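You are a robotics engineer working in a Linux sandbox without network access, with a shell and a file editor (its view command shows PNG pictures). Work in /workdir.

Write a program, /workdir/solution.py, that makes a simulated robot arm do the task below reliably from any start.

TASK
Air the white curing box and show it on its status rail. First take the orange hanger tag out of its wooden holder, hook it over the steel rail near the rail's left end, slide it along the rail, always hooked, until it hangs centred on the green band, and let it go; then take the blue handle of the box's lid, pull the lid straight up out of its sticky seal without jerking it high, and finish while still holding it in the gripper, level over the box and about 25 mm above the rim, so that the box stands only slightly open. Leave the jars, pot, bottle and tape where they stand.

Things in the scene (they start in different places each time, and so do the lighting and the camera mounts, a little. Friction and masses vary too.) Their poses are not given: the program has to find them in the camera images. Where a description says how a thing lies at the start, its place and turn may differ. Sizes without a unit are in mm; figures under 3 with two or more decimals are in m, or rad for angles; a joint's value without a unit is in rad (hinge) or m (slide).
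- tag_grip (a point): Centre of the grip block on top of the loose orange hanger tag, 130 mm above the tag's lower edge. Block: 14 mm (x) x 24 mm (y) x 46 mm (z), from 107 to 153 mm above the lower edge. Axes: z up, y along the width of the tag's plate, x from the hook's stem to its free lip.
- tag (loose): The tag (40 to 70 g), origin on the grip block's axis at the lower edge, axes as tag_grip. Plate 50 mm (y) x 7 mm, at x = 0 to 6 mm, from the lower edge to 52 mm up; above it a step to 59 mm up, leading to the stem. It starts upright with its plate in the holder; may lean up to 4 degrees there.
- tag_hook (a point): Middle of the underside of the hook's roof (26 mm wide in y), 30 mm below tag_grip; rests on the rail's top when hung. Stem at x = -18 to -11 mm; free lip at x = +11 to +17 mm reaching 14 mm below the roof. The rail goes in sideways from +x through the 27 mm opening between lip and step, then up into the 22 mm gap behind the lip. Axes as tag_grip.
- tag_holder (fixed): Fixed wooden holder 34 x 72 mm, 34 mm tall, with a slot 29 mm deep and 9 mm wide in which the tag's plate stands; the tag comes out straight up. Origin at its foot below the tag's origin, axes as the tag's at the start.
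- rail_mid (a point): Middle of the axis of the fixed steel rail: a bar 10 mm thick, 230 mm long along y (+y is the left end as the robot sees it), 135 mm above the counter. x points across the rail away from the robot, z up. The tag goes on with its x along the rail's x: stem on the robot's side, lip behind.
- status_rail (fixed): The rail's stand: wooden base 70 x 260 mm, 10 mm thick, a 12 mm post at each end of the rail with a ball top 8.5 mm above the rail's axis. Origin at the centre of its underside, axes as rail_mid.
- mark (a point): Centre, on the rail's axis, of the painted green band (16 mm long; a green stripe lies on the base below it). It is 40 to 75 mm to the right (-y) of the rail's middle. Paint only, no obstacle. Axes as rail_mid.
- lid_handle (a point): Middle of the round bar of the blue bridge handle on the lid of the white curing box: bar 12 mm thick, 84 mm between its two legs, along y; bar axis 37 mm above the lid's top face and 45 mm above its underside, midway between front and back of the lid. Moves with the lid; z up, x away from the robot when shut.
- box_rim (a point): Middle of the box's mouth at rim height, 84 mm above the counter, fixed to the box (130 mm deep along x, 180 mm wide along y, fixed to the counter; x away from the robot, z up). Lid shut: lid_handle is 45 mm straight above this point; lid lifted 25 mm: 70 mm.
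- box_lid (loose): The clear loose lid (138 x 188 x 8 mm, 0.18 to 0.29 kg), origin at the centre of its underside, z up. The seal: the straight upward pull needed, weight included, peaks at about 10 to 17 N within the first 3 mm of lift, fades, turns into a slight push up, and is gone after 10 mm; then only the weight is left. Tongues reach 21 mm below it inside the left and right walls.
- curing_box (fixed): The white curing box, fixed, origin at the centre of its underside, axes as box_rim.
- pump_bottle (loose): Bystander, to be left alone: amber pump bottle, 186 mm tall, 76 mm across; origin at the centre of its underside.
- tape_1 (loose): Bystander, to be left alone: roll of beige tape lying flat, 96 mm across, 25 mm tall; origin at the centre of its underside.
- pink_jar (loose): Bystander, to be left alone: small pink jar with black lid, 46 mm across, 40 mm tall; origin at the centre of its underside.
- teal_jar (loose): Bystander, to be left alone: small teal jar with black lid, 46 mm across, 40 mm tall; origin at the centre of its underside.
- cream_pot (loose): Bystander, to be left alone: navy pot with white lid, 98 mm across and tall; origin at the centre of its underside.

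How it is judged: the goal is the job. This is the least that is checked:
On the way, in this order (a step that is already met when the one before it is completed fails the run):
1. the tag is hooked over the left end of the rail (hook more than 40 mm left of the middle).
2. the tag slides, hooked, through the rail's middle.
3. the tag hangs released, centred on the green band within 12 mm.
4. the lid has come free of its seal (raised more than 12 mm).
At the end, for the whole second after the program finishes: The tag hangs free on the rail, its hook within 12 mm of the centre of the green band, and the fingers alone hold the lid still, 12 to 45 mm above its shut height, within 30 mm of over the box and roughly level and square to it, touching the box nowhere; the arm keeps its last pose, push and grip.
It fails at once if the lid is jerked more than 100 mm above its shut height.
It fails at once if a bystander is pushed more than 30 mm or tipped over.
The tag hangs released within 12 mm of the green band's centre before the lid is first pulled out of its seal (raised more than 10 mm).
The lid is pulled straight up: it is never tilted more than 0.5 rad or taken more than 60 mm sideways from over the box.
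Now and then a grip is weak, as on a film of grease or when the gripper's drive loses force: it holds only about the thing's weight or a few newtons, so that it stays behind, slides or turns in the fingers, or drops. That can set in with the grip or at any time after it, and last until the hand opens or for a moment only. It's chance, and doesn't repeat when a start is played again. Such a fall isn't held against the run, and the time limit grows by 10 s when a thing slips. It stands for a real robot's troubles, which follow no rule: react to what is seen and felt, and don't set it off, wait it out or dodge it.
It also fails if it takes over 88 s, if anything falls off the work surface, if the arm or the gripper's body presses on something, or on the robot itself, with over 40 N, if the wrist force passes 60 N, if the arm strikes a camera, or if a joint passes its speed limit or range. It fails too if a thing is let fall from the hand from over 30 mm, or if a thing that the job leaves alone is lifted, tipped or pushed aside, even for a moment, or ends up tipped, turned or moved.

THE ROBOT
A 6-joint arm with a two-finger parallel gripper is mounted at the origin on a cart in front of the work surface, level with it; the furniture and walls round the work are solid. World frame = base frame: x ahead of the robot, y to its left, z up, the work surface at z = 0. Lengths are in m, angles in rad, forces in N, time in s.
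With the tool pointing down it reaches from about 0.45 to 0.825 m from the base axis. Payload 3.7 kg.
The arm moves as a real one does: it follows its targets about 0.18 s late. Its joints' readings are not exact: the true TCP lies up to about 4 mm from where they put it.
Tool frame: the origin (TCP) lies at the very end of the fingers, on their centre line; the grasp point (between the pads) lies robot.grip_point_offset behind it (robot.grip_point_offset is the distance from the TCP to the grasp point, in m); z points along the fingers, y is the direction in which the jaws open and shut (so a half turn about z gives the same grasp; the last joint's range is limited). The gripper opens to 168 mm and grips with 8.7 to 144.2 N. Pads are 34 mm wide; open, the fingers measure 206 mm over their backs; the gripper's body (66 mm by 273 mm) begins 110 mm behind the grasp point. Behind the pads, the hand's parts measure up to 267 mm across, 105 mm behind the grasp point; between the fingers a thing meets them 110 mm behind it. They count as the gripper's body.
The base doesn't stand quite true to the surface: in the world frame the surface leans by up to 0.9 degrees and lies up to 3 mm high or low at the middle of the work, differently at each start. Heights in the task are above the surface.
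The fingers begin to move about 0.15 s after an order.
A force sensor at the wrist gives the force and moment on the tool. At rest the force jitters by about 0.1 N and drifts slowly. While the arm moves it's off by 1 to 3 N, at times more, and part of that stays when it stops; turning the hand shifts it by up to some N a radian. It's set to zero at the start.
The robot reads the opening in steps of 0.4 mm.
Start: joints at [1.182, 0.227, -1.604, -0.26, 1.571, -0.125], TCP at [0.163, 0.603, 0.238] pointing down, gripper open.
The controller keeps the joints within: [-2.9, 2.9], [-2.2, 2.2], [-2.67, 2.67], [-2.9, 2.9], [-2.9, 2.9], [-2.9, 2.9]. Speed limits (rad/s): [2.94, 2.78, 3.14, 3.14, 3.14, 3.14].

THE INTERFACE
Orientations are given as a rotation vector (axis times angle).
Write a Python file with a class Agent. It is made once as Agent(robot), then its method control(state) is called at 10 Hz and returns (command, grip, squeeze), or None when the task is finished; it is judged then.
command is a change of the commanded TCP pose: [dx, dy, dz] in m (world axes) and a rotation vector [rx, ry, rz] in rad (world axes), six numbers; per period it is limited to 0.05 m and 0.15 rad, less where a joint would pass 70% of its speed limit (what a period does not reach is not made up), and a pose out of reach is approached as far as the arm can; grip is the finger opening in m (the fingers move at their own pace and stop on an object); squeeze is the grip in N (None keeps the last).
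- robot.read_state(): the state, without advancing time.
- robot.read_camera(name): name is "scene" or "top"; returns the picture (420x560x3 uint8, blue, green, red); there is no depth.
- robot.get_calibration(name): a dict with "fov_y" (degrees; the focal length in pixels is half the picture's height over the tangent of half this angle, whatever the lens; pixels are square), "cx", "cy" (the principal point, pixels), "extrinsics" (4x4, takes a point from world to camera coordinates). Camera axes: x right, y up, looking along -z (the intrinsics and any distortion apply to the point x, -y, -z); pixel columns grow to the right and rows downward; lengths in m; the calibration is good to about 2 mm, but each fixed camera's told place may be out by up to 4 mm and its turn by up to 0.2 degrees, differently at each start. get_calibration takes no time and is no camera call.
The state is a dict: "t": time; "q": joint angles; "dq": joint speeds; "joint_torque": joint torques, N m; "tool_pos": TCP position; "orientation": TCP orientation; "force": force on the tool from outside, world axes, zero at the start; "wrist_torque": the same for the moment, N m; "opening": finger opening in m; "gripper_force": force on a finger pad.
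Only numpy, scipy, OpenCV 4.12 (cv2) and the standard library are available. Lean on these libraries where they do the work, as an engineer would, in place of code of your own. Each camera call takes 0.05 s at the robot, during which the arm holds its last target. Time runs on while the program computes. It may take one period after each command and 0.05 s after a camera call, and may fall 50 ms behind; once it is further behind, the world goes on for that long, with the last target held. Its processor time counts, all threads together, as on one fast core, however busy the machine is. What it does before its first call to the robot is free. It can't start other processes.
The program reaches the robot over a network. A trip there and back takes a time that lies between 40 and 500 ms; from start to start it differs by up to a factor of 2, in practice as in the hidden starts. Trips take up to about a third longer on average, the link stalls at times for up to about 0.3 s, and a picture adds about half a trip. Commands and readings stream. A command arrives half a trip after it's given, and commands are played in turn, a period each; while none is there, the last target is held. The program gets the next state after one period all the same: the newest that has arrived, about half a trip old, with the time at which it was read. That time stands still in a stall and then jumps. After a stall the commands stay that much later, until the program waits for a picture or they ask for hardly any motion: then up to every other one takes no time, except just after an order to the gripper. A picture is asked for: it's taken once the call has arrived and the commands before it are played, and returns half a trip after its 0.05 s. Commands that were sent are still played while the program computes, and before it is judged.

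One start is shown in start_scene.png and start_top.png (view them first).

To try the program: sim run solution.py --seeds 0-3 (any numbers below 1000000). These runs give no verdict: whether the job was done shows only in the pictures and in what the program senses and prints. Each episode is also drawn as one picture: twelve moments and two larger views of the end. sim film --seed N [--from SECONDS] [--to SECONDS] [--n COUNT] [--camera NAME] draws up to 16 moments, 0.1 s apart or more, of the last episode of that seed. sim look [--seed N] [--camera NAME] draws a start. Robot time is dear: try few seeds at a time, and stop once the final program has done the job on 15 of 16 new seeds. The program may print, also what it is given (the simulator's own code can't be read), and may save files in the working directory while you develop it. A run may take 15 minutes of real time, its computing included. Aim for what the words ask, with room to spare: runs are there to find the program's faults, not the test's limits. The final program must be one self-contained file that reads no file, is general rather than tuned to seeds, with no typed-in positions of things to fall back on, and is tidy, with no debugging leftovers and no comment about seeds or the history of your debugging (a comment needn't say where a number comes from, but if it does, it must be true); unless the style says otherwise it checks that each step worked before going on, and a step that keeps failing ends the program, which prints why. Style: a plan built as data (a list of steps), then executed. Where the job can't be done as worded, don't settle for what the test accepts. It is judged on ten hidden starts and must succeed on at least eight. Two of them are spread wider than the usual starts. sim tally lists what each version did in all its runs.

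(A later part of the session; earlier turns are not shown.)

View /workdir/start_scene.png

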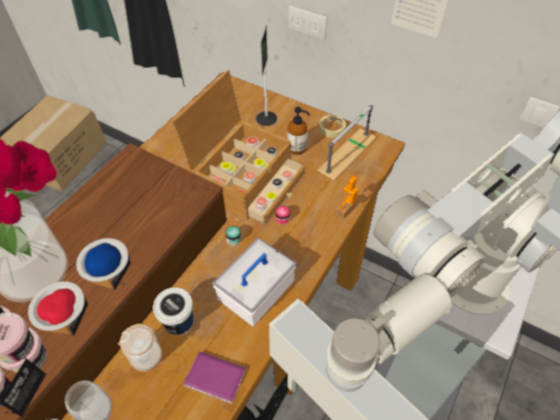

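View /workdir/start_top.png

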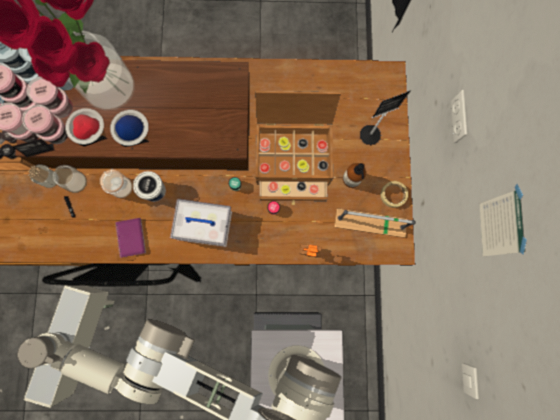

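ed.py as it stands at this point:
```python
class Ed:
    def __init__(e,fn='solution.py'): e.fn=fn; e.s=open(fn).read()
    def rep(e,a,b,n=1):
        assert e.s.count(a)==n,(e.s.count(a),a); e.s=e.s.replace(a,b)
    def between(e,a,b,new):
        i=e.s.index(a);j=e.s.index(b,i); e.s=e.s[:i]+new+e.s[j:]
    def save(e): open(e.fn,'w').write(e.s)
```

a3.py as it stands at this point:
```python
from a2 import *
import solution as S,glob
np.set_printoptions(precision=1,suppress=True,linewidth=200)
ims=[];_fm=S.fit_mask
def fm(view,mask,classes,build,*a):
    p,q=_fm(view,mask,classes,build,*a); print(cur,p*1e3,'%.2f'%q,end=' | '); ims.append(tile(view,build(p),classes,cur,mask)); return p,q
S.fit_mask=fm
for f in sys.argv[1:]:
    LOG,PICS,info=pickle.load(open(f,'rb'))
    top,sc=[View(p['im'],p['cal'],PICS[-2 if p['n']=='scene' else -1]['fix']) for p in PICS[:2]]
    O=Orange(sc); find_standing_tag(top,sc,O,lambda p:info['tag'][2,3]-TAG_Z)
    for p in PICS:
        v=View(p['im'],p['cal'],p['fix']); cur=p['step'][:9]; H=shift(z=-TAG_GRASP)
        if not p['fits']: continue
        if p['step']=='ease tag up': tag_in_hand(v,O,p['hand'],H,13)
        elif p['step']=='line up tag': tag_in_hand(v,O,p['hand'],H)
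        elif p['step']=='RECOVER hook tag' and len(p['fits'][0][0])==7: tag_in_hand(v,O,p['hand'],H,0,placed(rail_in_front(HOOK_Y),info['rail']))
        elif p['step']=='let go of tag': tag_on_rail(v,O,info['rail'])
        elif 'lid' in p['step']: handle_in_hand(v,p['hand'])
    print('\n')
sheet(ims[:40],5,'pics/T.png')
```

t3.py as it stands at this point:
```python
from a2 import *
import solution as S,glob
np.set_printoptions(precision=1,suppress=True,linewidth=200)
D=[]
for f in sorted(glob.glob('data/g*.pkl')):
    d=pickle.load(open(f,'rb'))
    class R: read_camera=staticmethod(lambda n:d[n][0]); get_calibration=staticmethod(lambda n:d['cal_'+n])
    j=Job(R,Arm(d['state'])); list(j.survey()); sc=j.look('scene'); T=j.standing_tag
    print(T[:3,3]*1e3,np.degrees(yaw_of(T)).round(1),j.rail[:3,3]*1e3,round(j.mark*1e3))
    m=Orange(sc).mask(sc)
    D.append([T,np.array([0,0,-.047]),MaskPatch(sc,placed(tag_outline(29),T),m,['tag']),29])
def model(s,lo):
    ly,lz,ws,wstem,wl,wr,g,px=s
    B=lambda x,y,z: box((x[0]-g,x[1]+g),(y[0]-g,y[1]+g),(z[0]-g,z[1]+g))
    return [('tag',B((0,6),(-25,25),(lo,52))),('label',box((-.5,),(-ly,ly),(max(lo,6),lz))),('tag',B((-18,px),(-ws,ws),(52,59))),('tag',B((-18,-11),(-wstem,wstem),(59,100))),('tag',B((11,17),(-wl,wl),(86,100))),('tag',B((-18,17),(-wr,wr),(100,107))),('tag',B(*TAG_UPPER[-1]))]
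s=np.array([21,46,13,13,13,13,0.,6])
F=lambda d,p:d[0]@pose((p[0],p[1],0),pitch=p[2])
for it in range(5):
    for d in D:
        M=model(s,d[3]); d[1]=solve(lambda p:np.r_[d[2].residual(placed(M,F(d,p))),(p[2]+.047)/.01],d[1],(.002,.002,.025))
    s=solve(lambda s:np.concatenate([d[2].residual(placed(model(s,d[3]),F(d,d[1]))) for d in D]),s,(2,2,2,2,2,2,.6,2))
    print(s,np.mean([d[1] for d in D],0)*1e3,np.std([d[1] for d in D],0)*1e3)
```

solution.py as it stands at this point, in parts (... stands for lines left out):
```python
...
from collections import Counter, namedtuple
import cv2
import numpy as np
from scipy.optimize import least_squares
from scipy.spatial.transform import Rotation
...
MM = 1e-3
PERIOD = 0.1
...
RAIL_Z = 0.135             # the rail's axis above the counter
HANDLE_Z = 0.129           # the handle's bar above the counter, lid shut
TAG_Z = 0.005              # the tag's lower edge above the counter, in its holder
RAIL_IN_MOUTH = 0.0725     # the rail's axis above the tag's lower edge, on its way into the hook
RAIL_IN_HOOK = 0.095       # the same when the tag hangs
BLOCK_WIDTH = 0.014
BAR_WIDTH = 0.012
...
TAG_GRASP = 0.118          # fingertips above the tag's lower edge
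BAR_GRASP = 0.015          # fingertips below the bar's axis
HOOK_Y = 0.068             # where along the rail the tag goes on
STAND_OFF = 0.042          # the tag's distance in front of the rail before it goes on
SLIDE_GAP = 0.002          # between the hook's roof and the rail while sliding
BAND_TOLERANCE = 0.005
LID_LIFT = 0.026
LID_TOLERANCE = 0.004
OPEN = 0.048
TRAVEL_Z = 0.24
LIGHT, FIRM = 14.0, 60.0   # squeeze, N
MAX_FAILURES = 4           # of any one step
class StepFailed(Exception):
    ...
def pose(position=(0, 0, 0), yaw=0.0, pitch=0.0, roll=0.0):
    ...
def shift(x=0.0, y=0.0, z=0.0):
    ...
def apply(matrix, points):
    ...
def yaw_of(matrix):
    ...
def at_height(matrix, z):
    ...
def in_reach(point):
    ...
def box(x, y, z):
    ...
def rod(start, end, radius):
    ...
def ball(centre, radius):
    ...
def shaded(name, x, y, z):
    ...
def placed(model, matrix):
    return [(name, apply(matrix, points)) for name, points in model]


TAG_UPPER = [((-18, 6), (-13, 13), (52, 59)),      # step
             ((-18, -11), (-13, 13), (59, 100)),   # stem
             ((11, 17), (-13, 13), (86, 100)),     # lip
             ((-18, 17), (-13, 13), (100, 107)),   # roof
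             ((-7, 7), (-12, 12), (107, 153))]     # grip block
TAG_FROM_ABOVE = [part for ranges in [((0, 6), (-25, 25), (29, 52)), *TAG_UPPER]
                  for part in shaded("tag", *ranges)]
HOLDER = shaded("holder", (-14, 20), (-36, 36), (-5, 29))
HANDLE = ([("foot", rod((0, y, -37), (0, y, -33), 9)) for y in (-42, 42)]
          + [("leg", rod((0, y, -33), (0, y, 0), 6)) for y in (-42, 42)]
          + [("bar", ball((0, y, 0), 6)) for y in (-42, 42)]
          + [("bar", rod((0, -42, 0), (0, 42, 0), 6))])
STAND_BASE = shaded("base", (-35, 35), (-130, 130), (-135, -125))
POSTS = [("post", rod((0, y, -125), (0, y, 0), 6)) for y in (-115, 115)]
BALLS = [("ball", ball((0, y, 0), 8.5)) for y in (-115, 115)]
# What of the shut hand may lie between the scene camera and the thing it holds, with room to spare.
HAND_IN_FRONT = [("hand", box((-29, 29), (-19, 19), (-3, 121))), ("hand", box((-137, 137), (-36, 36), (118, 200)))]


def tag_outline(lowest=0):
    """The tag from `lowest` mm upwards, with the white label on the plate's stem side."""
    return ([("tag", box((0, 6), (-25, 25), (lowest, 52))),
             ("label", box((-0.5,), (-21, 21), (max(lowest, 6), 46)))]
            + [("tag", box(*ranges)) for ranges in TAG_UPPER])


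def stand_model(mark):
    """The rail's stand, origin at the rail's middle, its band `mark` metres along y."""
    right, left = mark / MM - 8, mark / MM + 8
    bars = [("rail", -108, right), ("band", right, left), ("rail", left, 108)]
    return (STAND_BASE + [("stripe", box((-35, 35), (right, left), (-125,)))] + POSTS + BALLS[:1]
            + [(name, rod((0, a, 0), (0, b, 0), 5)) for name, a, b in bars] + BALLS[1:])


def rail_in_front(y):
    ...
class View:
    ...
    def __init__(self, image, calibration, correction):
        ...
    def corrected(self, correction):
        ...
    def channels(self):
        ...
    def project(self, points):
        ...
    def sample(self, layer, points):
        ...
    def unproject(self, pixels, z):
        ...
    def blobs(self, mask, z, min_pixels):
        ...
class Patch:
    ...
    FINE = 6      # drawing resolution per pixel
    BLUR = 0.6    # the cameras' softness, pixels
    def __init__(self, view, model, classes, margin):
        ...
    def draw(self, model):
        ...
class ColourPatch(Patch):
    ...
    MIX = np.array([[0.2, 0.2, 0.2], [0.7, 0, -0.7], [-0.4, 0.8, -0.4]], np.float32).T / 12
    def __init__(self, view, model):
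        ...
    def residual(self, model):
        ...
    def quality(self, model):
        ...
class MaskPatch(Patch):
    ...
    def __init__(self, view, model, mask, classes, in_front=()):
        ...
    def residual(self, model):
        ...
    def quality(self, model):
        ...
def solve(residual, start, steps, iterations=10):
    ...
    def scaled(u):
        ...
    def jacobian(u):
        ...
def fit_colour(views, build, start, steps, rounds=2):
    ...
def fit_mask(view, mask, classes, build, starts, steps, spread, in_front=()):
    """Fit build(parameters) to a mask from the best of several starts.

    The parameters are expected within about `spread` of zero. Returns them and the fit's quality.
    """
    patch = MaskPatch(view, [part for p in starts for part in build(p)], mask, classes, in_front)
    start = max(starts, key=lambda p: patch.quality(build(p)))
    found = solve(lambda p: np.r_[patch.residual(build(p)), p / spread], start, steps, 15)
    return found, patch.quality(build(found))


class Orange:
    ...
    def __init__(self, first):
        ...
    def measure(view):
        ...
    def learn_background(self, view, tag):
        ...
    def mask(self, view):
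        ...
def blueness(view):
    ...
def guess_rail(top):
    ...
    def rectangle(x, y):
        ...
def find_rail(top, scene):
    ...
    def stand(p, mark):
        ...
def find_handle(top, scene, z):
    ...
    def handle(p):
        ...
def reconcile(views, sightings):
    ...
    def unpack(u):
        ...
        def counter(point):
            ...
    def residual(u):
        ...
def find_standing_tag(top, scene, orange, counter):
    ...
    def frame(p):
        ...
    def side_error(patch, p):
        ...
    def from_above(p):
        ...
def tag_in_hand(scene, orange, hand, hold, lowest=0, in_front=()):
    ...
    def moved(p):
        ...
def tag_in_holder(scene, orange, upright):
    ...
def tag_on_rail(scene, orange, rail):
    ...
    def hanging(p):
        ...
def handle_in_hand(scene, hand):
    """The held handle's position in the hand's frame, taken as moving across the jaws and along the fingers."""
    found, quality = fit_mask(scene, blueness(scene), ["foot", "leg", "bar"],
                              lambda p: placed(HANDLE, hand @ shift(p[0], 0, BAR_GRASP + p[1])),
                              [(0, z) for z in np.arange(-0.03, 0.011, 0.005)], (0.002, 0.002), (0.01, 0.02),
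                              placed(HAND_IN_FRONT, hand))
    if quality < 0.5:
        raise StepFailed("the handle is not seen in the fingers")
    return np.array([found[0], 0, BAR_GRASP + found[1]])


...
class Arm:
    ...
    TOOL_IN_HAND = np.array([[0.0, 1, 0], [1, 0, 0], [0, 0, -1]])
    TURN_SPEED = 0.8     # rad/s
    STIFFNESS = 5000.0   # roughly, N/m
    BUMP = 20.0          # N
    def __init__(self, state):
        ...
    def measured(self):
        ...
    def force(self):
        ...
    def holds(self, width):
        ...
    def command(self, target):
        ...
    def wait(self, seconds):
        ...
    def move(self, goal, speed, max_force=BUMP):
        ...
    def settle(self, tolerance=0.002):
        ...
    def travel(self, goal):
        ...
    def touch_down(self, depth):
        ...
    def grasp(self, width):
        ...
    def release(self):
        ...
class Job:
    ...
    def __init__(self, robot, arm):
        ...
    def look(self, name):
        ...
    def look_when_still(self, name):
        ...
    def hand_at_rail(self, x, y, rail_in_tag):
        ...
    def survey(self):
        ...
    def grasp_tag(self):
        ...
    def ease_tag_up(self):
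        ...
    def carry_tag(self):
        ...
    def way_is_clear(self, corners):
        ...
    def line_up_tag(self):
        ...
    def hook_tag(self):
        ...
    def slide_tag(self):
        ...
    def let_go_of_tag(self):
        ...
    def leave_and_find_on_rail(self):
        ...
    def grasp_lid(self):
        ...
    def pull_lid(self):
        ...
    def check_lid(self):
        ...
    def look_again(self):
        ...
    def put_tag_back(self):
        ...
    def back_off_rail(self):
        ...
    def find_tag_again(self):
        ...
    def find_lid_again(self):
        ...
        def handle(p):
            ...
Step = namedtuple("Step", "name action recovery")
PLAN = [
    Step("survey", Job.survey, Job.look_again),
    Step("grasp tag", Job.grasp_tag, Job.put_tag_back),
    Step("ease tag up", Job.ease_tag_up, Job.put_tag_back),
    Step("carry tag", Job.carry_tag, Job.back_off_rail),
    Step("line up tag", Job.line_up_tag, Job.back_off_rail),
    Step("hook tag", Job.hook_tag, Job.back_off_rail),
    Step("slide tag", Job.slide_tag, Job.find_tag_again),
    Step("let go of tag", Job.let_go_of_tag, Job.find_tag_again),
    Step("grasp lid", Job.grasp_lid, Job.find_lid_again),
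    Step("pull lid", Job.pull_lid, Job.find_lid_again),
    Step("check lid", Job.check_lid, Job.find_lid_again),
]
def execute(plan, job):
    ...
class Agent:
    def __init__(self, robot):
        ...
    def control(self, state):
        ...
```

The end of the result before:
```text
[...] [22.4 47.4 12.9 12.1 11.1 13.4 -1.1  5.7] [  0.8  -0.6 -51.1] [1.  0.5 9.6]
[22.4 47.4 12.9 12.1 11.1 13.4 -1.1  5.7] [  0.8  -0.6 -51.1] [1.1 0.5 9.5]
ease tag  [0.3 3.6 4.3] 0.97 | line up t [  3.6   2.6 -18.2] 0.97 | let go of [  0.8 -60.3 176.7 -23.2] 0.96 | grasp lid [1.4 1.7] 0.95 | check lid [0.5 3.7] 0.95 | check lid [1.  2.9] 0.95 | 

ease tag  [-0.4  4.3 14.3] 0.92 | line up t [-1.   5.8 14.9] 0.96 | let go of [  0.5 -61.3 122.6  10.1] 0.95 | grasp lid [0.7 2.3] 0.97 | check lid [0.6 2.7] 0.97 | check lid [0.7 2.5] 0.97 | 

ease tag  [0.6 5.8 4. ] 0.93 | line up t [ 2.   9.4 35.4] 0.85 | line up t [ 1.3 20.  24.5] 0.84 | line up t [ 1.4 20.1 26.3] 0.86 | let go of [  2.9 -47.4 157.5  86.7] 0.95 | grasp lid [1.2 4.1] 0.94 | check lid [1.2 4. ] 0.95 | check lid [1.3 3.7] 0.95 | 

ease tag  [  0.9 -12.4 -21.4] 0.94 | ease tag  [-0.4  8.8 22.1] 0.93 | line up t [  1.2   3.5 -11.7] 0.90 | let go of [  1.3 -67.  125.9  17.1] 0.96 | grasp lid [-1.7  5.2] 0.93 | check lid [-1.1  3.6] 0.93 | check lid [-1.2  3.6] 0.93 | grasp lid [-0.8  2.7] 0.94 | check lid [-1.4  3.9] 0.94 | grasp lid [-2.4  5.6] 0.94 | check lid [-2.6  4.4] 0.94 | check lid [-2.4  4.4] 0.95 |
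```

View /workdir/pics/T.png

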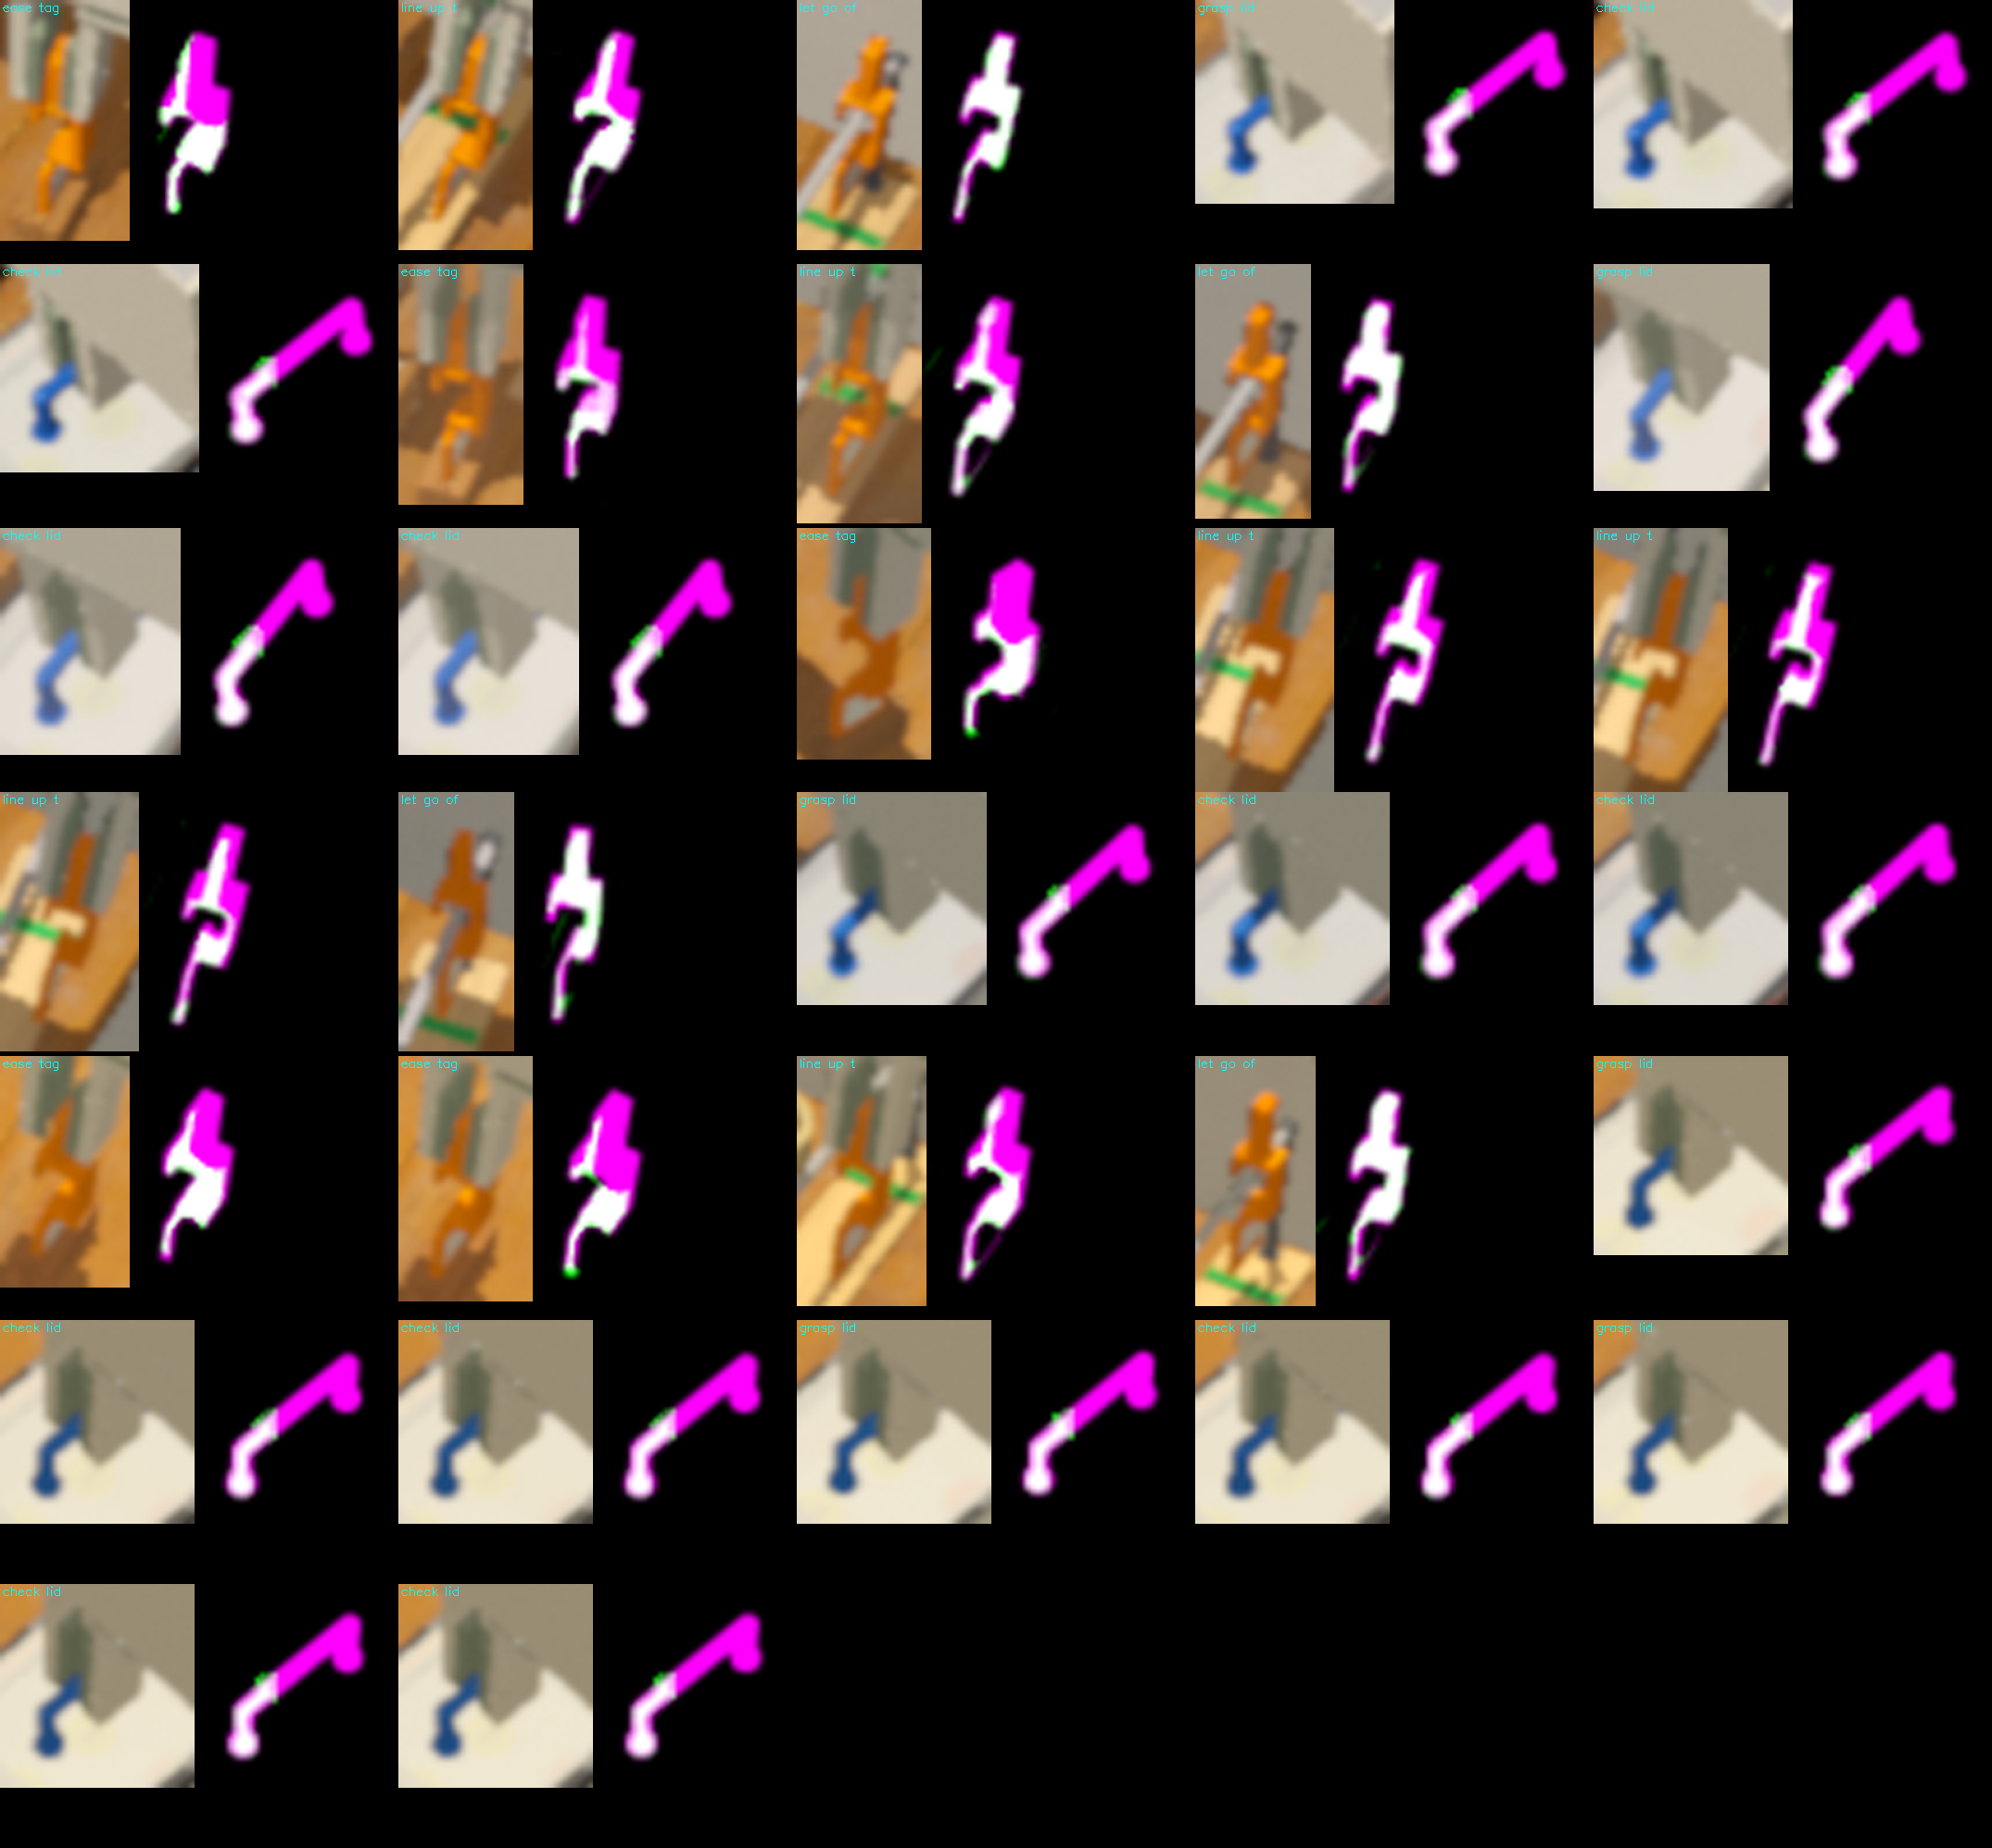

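```bash
cd /workdir; python3 - <<'E'
from ed import *
e=Ed()
e.between('def tag_outline','def stand_model','''def tag_outline(lowest=0):
    """The tag from `lowest` mm upwards as the orange mask shows it: slimmer, and with a white label."""
    def slim(ranges):
        return box(*[(low + 1, high - 1) for low, high in ranges])

    return ([("tag", slim(((-0.5, 6.5), (-25, 25), (lowest, 54)))),
             ("label", box((0,), (-22, 22), (max(lowest, 5), 47)))]
            + [("tag", slim(ranges)) for ranges in TAG_UPPER])


''')
e.between('HANDLE = (','STAND_BASE','')
e.rep('def tag_outline','''def handle_model(radius):
    return ([("foot", rod((0, y, -37), (0, y, -33), radius + 3)) for y in (-42, 42)]
            + [("leg", rod((0, y, -33), (0, y, 0), radius)) for y in (-42, 42)]
            + [("bar", ball((0, y, 0), radius)) for y in (-42, 42)]
            + [("bar", rod((0, -42, 0), (0, 42, 0), radius))])


HANDLE, HANDLE_OUTLINE = handle_model(6), handle_model(5.3)


def tag_outline''')
e.rep("placed(HANDLE, hand @","placed(HANDLE_OUTLINE, hand @")
e.rep('''    start = max(starts, key=lambda p: patch.quality(build(p)))
    found = solve(lambda p: np.r_[patch.residual(build(p)), p / spread], start, steps, 15)
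    return found, patch.quality(build(found))
''','''
    def residual(p):
        return np.r_[patch.residual(build(p)), np.divide(p, spread)]

    promising = sorted(starts, key=lambda p: -patch.quality(build(p)))[:3]
    found = min((solve(residual, p, steps) for p in promising), key=lambda p: np.sum(np.hypot(1, residual(p))))
    return found, patch.quality(build(found))
''')
e.rep("from the best of several starts","from the most promising of several starts")
e.save()
E
time python3 a3.py data/r*.pkl; python3 t3.py | head -18 | paste - -
```

```text
ease tag  [ 0.4  2.4 10. ] 0.96 | line up t [  4.    0.1 -24.5] 0.98 | let go of [  0.4 -60.1  79.4  -1.1] 0.97 | grasp lid [1.2 1.9] 0.98 | check lid [1.2 1.9] 0.98 | check lid [1.2 1.9] 0.98 | 

ease tag  [ 0.2  0.6 -1.9] 0.95 | line up t [-0.3  2.4  3.4] 0.98 | let go of [  0.4 -61.5  27.7  31. ] 0.98 | grasp lid [1.  1.2] 0.99 | check lid [0.9 1.6] 0.99 | check lid [0.9 1.6] 0.99 | 

ease tag  [0.9 2.5 6.9] 0.96 | line up t [ 2.5  6.2 25.9] 0.92 | line up t [ 1.9 17.3 25. ] 0.91 | line up t [ 2.  16.8 17.1] 0.93 | let go of [  2.9 -48.   70.3 100.4] 0.97 | grasp lid [1.8 2.8] 0.97 | check lid [1.8 2.6] 0.98 | check lid [1.8 2.5] 0.98 | 

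ease tag  [  1.6 -15.9 -24.7] 0.97 | ease tag  [1.1 3.2 0. ] 0.95 | line up t [  1.9   0.5 -24.4] 0.95 | let go of [  1.2 -67.1  50.7  33.7] 0.98 | grasp lid [-0.8  2.3] 0.97 | check lid [-1.   2.8] 0.97 | check lid [-1.   2.5] 0.97 | grasp lid [-0.5  1. ] 0.97 | check lid [-0.5  0.8] 0.97 | grasp lid [-2.3  4.5] 0.97 | check lid [-2.4  3.5] 0.97 | check lid [-2.3  3.7] 0.98 | 

[458.2  61.    5.4] -1.0 [ 617.8 -281.9  134.1] -69	[549.9 -61.9   4.2] 9.0 [ 524.5 -282.5  132.9] -61
[517.5 -88.7   4.8] -18.0 [ 448.6 -256.1  135. ] -47	[477.2  86.1   4.6] 5.5 [ 473.1 -260.5  131.6] -60
[453.4 -83.1   6. ] 4.4 [ 583.7 -217.4  136.7] -60	[454.9 141.9   5.3] 32.2 [ 456.6 -231.   134.3] -60
[520.2 -28.5   4.9] 16.6 [ 559.5 -221.5  134.4] -50	[489.  -50.3   4.5] -27.4 [ 508.9 -258.   133.4] -57
[427.  -20.8   5.4] -17.2 [ 538.6 -282.3  136.2] -60	[522.8 -44.4   4.6] 8.9 [ 488.3 -274.9  135.5] -75
[443.4 -49.    4.8] 6.2 [ 537.7 -259.5  134.1] -54	[521.4 -11.3   4.9] -5.4 [ 579.4 -256.4  136.6] -53
[433.2 -52.    6.1] 19.6 [ 584.4 -272.5  137.8] -72	[438.2 -13.3   5. ] -18.3 [ 502.8 -207.9  135.1] -74
[455.3  33.6   5.1] 25.6 [ 529.4 -240.2  135.3] -54	[448.3 161.3   6.1] -14.0 [ 513.6 -253.9  131.7] -60
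[430.9  25.2   4.5] -27.1 [ 542.  -244.7  135. ] -41	[520.2  12.6   5. ] -1.4 [ 492.3 -245.9  133.8] -54

real	0m13.629s
user	0m13.854s
sys	0m0.231s
```

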